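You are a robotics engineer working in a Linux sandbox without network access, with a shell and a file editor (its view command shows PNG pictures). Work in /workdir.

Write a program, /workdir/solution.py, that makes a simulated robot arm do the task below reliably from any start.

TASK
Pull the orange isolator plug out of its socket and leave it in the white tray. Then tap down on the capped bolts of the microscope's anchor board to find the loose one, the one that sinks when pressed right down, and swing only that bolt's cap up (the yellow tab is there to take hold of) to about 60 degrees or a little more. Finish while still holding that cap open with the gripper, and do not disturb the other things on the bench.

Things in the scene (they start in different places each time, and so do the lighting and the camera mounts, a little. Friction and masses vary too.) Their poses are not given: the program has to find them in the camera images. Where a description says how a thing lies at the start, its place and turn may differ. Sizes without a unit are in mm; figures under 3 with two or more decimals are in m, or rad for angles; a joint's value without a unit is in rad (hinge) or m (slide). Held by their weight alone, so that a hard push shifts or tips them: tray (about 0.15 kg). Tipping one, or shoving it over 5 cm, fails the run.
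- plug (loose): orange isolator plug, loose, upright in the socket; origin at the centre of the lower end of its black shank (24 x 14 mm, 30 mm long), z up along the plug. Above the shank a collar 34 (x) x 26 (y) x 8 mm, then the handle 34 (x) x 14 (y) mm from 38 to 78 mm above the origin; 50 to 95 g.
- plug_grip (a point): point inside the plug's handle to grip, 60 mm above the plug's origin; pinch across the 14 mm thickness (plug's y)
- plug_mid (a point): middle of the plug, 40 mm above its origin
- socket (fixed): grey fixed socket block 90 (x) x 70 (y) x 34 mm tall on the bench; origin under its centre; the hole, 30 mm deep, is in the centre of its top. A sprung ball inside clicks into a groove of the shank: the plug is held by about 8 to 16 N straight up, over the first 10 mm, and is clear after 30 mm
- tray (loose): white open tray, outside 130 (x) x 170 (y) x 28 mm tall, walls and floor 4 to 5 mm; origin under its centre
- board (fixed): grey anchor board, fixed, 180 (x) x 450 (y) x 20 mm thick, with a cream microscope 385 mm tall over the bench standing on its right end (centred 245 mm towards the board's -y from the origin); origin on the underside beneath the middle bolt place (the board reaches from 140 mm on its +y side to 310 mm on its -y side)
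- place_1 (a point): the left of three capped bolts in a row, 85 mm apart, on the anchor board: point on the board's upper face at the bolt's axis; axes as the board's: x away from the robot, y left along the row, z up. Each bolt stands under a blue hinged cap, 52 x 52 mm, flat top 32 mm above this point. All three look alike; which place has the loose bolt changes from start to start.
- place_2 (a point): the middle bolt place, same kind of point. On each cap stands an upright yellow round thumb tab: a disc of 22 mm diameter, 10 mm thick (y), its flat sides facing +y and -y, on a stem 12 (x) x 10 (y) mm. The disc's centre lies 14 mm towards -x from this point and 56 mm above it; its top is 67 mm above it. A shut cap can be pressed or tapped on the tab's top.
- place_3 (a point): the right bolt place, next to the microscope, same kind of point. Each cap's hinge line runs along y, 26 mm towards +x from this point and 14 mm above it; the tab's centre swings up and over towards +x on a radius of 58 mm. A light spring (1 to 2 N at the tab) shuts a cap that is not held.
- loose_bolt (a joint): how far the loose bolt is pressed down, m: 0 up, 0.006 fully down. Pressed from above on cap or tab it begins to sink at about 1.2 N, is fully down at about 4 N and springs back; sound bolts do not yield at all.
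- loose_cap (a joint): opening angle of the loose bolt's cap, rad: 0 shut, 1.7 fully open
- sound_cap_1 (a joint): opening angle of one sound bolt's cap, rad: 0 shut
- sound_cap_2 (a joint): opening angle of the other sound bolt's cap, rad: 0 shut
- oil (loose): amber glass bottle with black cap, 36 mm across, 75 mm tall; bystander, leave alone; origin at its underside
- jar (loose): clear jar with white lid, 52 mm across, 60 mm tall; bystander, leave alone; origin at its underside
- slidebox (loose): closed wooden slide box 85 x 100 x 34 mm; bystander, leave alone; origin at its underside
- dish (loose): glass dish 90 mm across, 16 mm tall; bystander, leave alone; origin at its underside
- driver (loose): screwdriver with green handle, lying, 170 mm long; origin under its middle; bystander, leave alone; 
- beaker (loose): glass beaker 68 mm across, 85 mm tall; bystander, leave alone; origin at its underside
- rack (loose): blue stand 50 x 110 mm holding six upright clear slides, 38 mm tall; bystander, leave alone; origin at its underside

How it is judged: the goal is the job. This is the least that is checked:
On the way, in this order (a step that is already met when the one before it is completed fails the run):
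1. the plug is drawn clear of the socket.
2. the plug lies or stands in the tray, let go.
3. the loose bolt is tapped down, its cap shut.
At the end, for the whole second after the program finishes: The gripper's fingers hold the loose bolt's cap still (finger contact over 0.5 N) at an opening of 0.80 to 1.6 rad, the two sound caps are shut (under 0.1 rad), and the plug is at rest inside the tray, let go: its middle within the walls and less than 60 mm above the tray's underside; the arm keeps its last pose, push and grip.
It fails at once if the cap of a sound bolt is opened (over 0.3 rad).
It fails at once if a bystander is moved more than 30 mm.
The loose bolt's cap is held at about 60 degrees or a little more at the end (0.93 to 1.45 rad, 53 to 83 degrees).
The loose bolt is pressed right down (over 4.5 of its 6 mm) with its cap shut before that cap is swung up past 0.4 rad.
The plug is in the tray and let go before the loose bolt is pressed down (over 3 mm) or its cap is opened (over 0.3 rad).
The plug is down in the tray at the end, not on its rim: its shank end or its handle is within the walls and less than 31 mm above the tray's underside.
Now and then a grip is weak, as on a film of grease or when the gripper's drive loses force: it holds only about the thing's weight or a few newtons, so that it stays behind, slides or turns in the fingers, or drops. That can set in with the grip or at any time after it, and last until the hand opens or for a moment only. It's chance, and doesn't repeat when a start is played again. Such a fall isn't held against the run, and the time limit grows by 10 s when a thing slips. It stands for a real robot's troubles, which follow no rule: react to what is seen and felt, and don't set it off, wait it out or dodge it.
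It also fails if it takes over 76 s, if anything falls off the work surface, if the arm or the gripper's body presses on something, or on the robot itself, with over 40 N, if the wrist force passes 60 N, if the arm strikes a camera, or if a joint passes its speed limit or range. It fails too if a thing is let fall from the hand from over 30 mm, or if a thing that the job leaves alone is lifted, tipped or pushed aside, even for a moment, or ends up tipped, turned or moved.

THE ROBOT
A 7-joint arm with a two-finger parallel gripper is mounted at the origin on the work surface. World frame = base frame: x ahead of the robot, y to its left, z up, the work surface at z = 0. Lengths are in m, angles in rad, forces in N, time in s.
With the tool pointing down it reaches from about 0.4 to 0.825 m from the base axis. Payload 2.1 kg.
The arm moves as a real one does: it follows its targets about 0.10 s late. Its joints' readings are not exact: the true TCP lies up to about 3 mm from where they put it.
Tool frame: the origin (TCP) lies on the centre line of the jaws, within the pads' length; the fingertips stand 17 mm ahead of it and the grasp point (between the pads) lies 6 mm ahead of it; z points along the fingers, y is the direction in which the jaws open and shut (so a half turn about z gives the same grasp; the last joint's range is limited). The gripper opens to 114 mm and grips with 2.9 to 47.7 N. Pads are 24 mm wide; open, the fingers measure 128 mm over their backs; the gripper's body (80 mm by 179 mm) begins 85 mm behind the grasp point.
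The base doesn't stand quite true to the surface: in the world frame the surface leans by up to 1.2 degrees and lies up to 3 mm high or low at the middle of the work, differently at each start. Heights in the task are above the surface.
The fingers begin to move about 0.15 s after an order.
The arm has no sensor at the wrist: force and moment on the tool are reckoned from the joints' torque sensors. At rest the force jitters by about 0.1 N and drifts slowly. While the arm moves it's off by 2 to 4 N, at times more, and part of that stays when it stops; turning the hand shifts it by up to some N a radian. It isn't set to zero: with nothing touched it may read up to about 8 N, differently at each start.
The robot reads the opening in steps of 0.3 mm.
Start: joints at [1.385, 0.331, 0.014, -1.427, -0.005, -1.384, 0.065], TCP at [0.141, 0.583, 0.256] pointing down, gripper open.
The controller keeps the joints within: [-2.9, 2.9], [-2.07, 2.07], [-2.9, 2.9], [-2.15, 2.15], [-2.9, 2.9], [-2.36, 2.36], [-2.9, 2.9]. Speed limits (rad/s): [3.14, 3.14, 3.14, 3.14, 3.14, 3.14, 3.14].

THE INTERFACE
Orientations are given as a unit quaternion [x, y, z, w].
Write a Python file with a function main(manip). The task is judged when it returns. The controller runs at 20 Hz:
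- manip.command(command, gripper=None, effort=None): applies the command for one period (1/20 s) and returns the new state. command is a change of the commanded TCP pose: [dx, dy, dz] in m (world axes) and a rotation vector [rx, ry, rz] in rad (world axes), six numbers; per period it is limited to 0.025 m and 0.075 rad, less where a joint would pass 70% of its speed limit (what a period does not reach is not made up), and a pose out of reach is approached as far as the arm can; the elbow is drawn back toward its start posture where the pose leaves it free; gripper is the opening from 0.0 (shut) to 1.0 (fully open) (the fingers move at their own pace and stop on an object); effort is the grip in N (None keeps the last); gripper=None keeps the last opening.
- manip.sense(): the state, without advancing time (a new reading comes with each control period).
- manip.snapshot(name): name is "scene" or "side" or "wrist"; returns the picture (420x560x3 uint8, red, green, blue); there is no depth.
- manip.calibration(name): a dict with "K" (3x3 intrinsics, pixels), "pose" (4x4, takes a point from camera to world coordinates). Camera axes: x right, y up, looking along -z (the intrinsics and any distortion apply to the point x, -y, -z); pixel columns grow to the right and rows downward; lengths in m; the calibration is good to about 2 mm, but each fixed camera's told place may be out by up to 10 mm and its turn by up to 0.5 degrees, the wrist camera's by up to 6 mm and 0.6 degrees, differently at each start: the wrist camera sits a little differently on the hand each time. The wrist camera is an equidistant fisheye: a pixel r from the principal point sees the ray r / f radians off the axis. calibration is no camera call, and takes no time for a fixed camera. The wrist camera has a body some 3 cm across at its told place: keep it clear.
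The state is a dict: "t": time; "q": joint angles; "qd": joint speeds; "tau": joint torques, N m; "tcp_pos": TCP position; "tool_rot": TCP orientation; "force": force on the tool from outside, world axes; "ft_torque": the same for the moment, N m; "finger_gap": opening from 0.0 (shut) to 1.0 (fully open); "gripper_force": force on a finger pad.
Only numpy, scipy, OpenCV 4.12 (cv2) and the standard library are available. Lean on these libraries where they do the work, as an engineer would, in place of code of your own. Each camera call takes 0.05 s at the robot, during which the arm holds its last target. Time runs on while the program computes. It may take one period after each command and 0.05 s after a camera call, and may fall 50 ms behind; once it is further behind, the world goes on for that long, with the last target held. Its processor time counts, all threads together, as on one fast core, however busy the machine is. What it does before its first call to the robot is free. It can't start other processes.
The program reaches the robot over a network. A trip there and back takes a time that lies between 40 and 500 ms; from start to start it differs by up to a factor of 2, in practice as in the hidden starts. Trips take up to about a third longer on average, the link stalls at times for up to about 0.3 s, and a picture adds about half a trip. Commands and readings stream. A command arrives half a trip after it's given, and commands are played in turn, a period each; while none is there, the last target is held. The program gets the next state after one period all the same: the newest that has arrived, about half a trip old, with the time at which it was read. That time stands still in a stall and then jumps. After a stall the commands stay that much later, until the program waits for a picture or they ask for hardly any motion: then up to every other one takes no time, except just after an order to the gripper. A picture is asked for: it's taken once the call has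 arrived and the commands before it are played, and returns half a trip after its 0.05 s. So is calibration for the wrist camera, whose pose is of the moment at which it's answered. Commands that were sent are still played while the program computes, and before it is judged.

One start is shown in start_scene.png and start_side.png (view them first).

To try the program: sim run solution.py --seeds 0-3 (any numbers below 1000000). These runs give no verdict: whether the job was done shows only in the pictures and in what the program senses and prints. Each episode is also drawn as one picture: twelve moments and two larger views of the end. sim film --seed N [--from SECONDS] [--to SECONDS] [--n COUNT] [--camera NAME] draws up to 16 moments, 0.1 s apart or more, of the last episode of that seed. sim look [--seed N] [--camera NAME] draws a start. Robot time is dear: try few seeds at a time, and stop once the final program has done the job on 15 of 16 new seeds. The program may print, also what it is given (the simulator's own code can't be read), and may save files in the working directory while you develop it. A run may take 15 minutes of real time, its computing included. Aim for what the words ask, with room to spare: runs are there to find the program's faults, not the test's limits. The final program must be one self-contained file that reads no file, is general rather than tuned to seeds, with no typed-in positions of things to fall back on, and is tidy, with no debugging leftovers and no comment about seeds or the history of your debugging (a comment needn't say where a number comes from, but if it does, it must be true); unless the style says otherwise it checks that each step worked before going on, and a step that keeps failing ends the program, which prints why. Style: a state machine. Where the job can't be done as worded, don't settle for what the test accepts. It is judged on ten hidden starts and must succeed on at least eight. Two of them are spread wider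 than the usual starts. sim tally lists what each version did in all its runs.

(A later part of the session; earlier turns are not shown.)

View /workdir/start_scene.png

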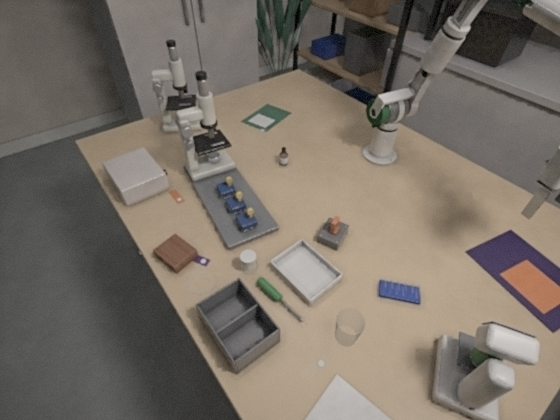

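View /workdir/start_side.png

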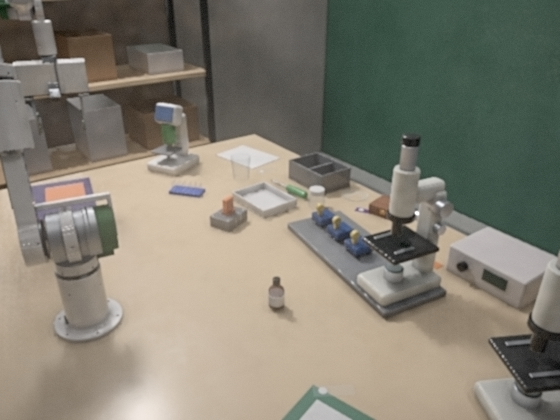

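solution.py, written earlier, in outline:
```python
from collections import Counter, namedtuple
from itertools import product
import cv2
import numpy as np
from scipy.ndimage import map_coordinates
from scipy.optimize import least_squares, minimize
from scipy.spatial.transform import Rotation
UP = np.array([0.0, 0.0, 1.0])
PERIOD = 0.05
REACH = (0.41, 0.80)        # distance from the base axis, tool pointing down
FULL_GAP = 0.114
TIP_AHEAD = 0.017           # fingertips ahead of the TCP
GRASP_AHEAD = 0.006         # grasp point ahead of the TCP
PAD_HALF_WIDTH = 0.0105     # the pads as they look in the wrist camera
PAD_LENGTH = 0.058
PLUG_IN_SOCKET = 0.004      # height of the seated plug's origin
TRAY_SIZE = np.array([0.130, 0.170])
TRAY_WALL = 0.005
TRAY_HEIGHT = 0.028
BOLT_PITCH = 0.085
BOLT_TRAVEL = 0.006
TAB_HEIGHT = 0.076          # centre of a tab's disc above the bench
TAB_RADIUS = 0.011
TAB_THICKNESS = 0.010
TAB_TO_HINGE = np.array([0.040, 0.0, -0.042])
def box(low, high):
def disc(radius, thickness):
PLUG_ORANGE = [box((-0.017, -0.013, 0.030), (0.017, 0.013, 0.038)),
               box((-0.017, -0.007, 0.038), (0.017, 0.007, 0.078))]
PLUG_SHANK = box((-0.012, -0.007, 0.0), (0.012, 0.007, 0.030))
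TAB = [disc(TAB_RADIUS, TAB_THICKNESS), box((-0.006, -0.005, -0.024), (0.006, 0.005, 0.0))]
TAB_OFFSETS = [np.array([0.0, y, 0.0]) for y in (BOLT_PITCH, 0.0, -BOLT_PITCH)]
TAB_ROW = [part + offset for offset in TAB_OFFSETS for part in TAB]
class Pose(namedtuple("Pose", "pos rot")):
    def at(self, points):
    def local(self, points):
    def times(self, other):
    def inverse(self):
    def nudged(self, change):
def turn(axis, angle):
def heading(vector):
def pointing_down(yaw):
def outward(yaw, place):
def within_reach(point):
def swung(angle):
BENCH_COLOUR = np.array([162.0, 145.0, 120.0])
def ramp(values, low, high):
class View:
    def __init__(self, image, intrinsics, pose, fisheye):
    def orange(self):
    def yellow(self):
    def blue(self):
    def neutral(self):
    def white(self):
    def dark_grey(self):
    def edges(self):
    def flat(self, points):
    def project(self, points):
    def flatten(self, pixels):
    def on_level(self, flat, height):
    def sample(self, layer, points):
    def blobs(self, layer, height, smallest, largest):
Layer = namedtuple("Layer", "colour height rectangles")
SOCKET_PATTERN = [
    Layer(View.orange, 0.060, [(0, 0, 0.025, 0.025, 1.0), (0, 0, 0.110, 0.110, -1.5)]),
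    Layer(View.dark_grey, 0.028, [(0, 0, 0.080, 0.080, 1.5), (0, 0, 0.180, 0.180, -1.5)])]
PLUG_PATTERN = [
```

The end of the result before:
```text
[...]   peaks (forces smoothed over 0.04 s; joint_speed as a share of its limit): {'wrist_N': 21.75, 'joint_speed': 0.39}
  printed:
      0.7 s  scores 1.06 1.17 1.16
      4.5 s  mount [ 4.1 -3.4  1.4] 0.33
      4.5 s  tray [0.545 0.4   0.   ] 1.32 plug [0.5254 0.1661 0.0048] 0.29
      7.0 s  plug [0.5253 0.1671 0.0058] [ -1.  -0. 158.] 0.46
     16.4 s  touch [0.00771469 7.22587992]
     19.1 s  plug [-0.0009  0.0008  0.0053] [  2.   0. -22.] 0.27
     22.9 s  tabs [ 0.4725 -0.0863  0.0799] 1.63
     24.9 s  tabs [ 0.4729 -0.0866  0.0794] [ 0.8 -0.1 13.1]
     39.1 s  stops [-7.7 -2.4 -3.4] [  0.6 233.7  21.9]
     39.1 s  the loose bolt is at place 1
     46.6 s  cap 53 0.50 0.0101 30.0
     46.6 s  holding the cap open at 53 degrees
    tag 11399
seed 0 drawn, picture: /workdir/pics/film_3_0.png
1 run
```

```bash
cd /workdir; cat > show.py <<'E'
import pickle,sys,numpy as np,cv2
np.set_printoptions(precision=1,suppress=True,linewidth=160)
d=pickle.load(open(f'd/run_{sys.argv[1]}.pkl','rb'))
I=[x[1][...,::-1].copy() for x in d['pics'] if x[0]=='wrist'][1:]
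while len(I)%3:I.append(I[0]*0)
cv2.imwrite('m.png',np.vstack([np.hstack(I[i:i+3]) for i in range(0,len(I),3)]))
L=d['log'];t=np.array([s['t'] for _,s,_ in L]);C=np.array([c for c,_,_ in L]);P=np.array([s['tcp_pos'] for _,s,_ in L]);F=np.array([s['force'] for _,s,_ in L]);G=np.array([[s['finger_gap']*114,s['gripper_force']] for _,s,_ in L])
W=1900;im=np.full((1200,W,3),255,np.uint8);t0,t1=(float(sys.argv[2]),float(sys.argv[3])) if len(sys.argv)>3 else (0,t[-1])
def plot(k,Y,lo,hi,step):
    y=lambda v:np.int32(300*k+290-(np.clip(v,lo,hi)-lo)/(hi-lo)*280)
    for v in np.arange(lo,hi+1e-9,step): cv2.line(im,(0,int(y(v))),(W,int(y(v))),(220,220,220));cv2.putText(im,f'{v:g}',(0,int(y(v))),0,.4,(0,0,0))
    for j,c in zip(range(Y.shape[1]),[(0,0,255),(0,160,0),(255,0,0)]): cv2.polylines(im,[np.c_[np.int32((t-t0)/(t1-t0)*W),y(Y[:,j])]],False,c,1,cv2.LINE_AA)
for s in range(int(t0),int(t1)+1): x=int((s-t0)/(t1-t0)*W);cv2.line(im,(x,0),(x,1200),(235,235,235));cv2.putText(im,str(s),(x,1198),0,.4,(0,0,0))
plot(0,np.c_[C[:,2],P[:,2]]*1e3,40,200,20);plot(1,(P-C)*1e3,-6,6,1);plot(2,F,-25,25,5);plot(3,G,0,60,10)
cv2.imwrite('m2.png',im)
E
python3 show.py 11399
```

View /workdir/pics/film_3_0.png

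View /workdir/m.png

View /workdir/m2.png

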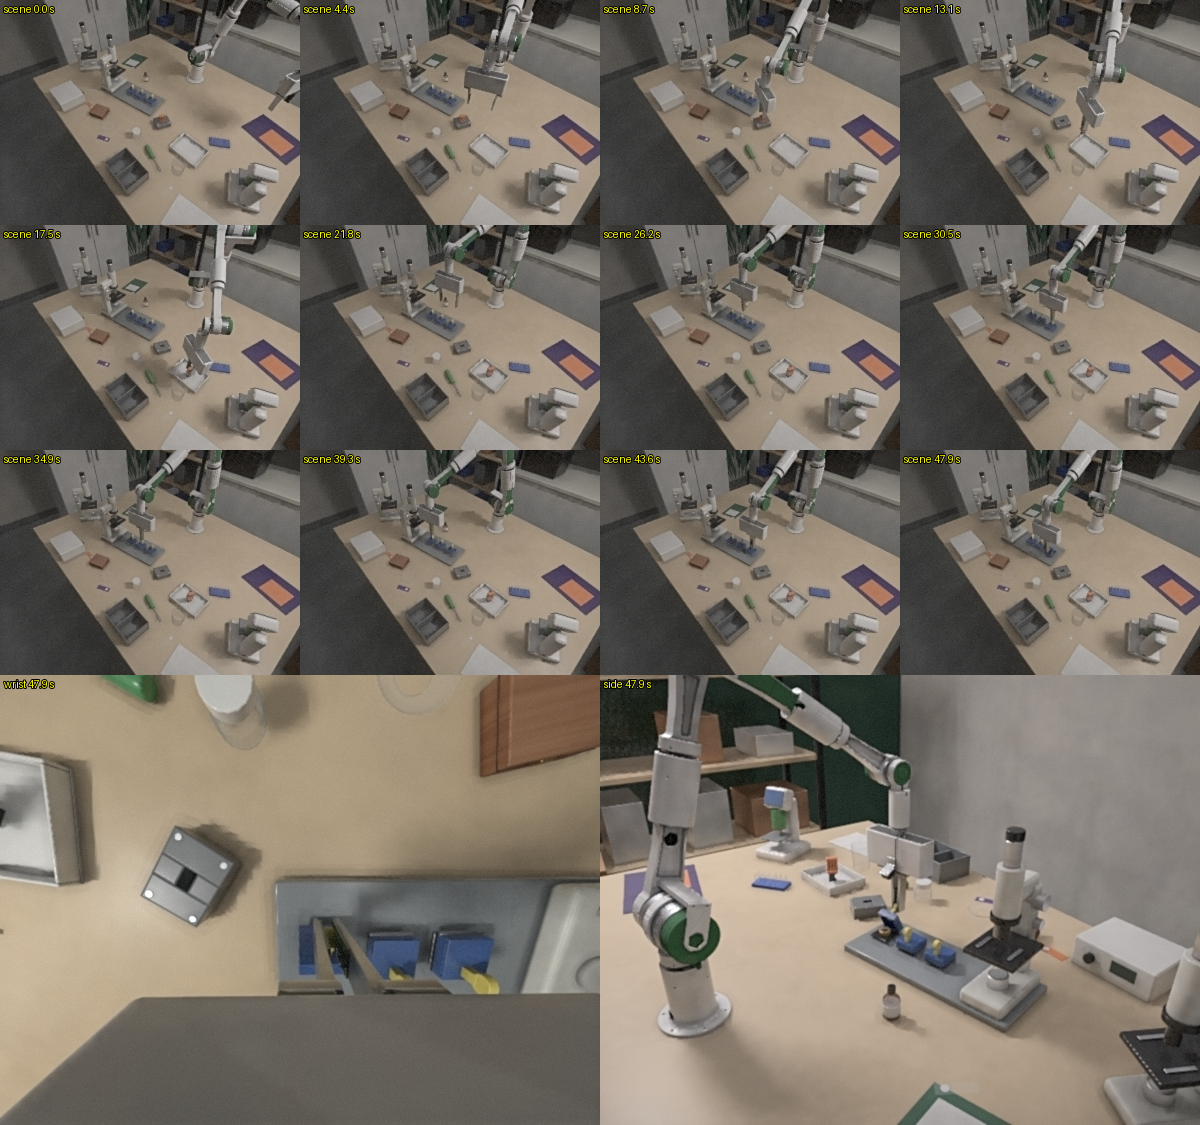

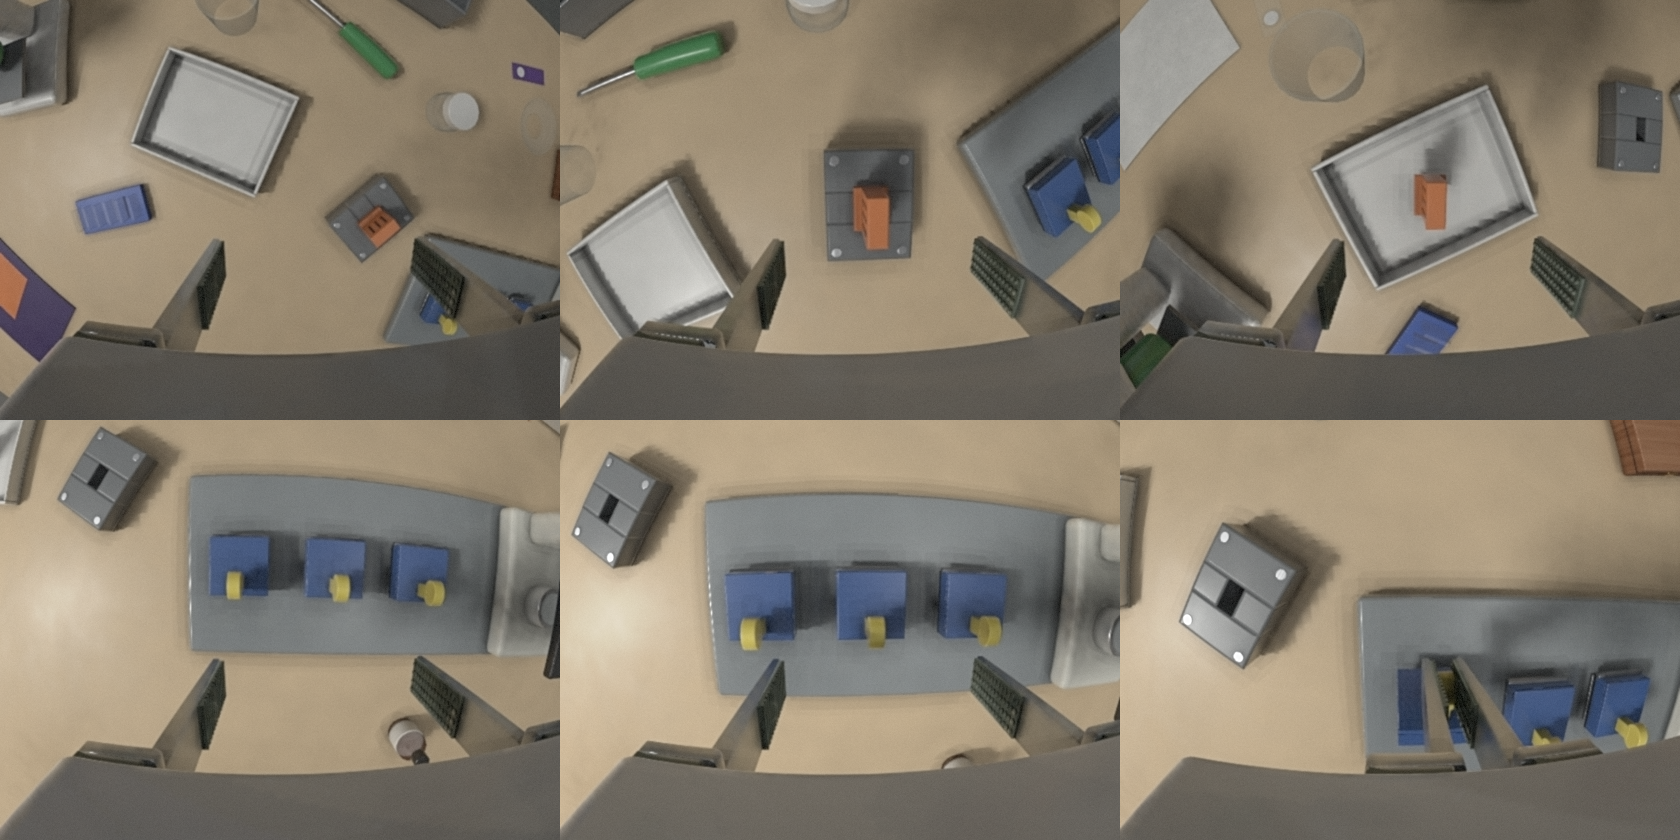

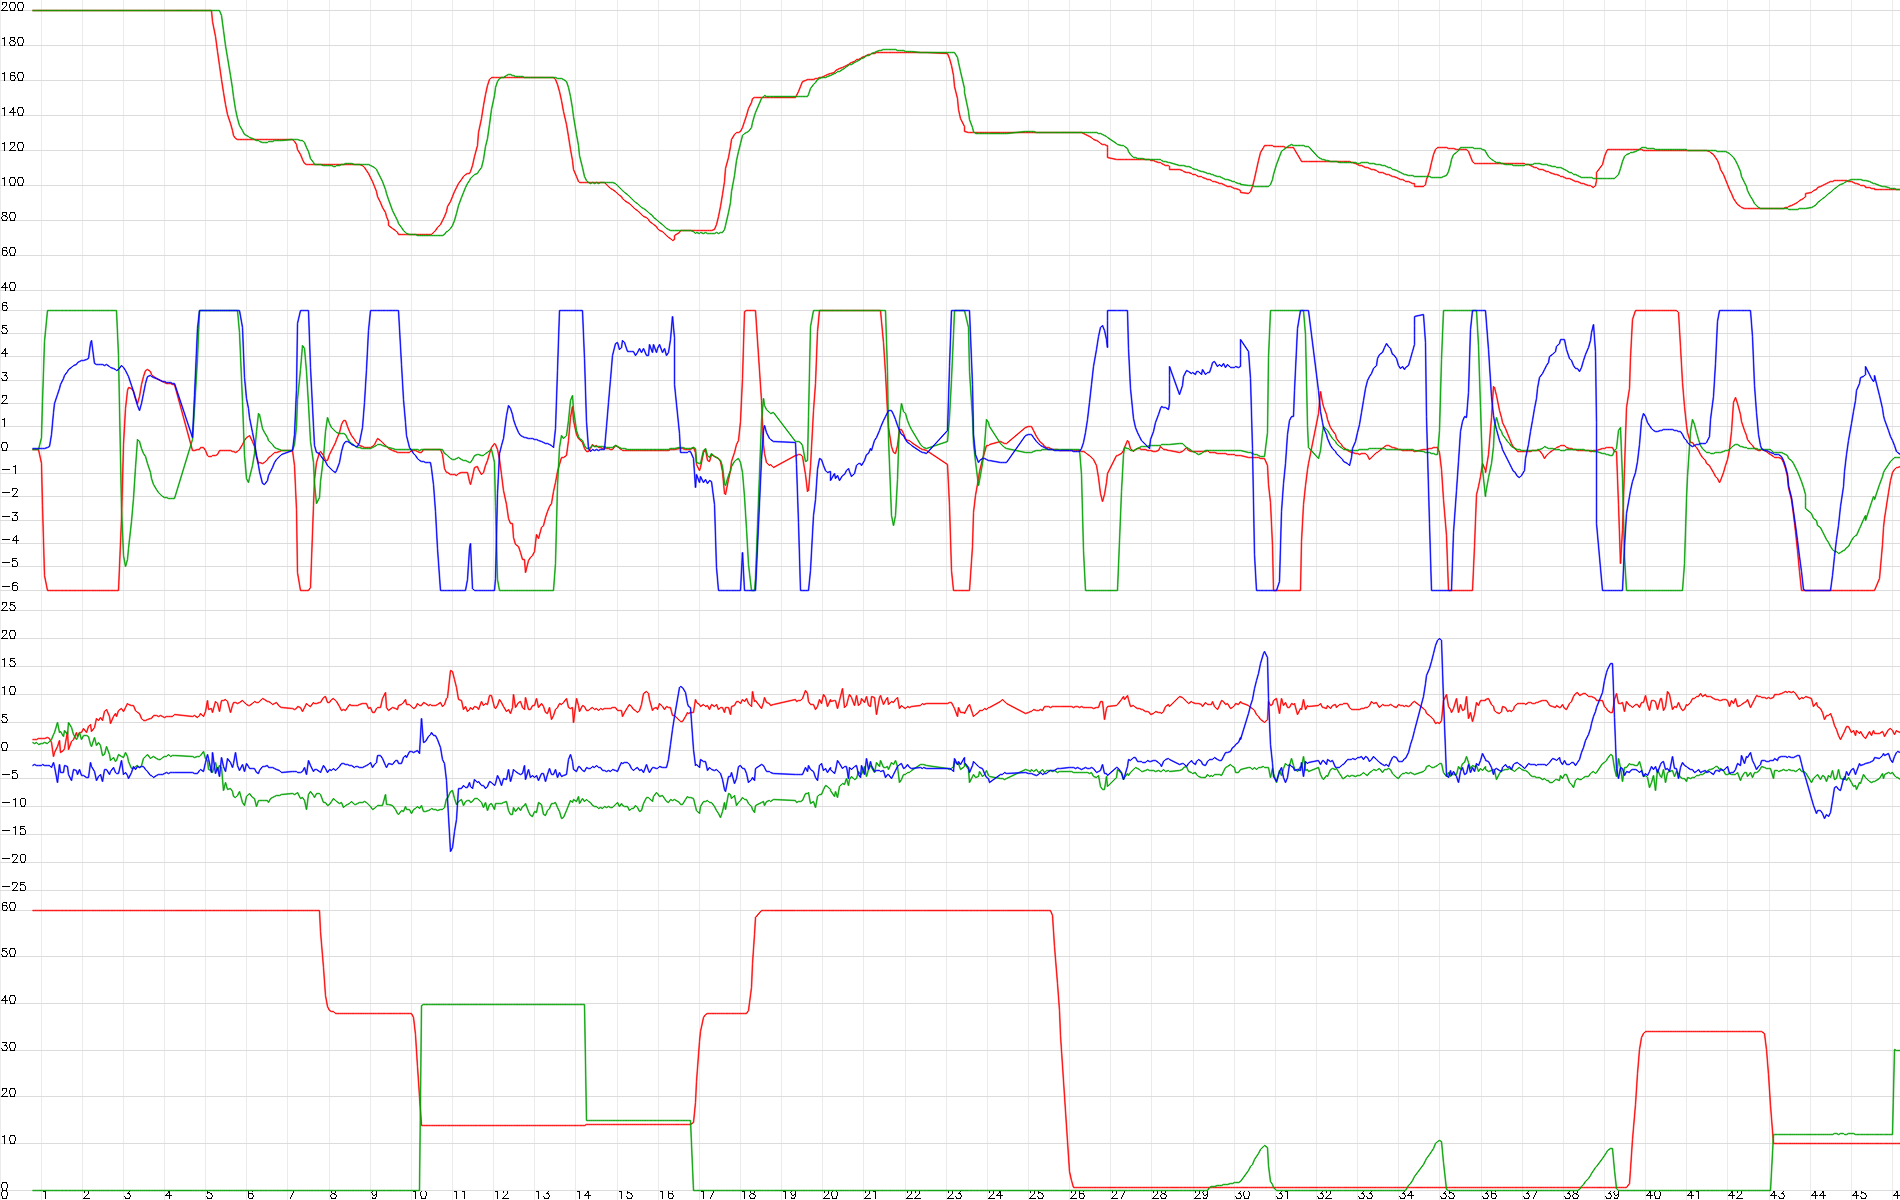

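```bash
cd /workdir; cat > t4.py <<'E'
import pickle
from solution import *
d=pickle.load(open('d/run_11399.pkl','rb'))
P=lambda T:Pose(T[:3,3],Rotation.from_matrix(T[:3,:3]))
Q=lambda q:Pose(q[0],Rotation.from_quat(q[1]))
tabs=Q(d['tabs']);B=Pose(tabs.at([.014,0,-.078]),tabs.rot)
out=[]
for k,(x0,y0) in ((0,(160,50)),(1,(300,130))):
    n,im,st=d['pics'][k];v=View(im,d['cal'][n]['K'],P(d['cal'][n]['pose']),False)
    f=7 if k==0 else 5
    im=cv2.resize(im[y0:y0+1000//f+1,x0:x0+900//f+1,::-1],None,fx=f,fy=f,interpolation=cv2.INTER_CUBIC)[:1000,:900].copy()
    print(n,(v.project(tabs.at(TAB_OFFSETS))-[x0,y0]+.5)*f)
    out.append(im)
cv2.imwrite('m.png',np.hstack(out))
E
python3 t4.py; sim film --seed 0 --from 34 --to 40 --n 8 --camera wrist
```

View /workdir/m.png

```text
scene [[869.04231563 919.54520069]
 [732.38576626 852.90336398]
 [603.14290424 789.87688083]]
side [[-181.87405998  494.29029545]
 [ -52.2412533   550.09895282]
 [  88.60299537  610.73428594]]
picture: /workdir/pics/part_0_0.png
```

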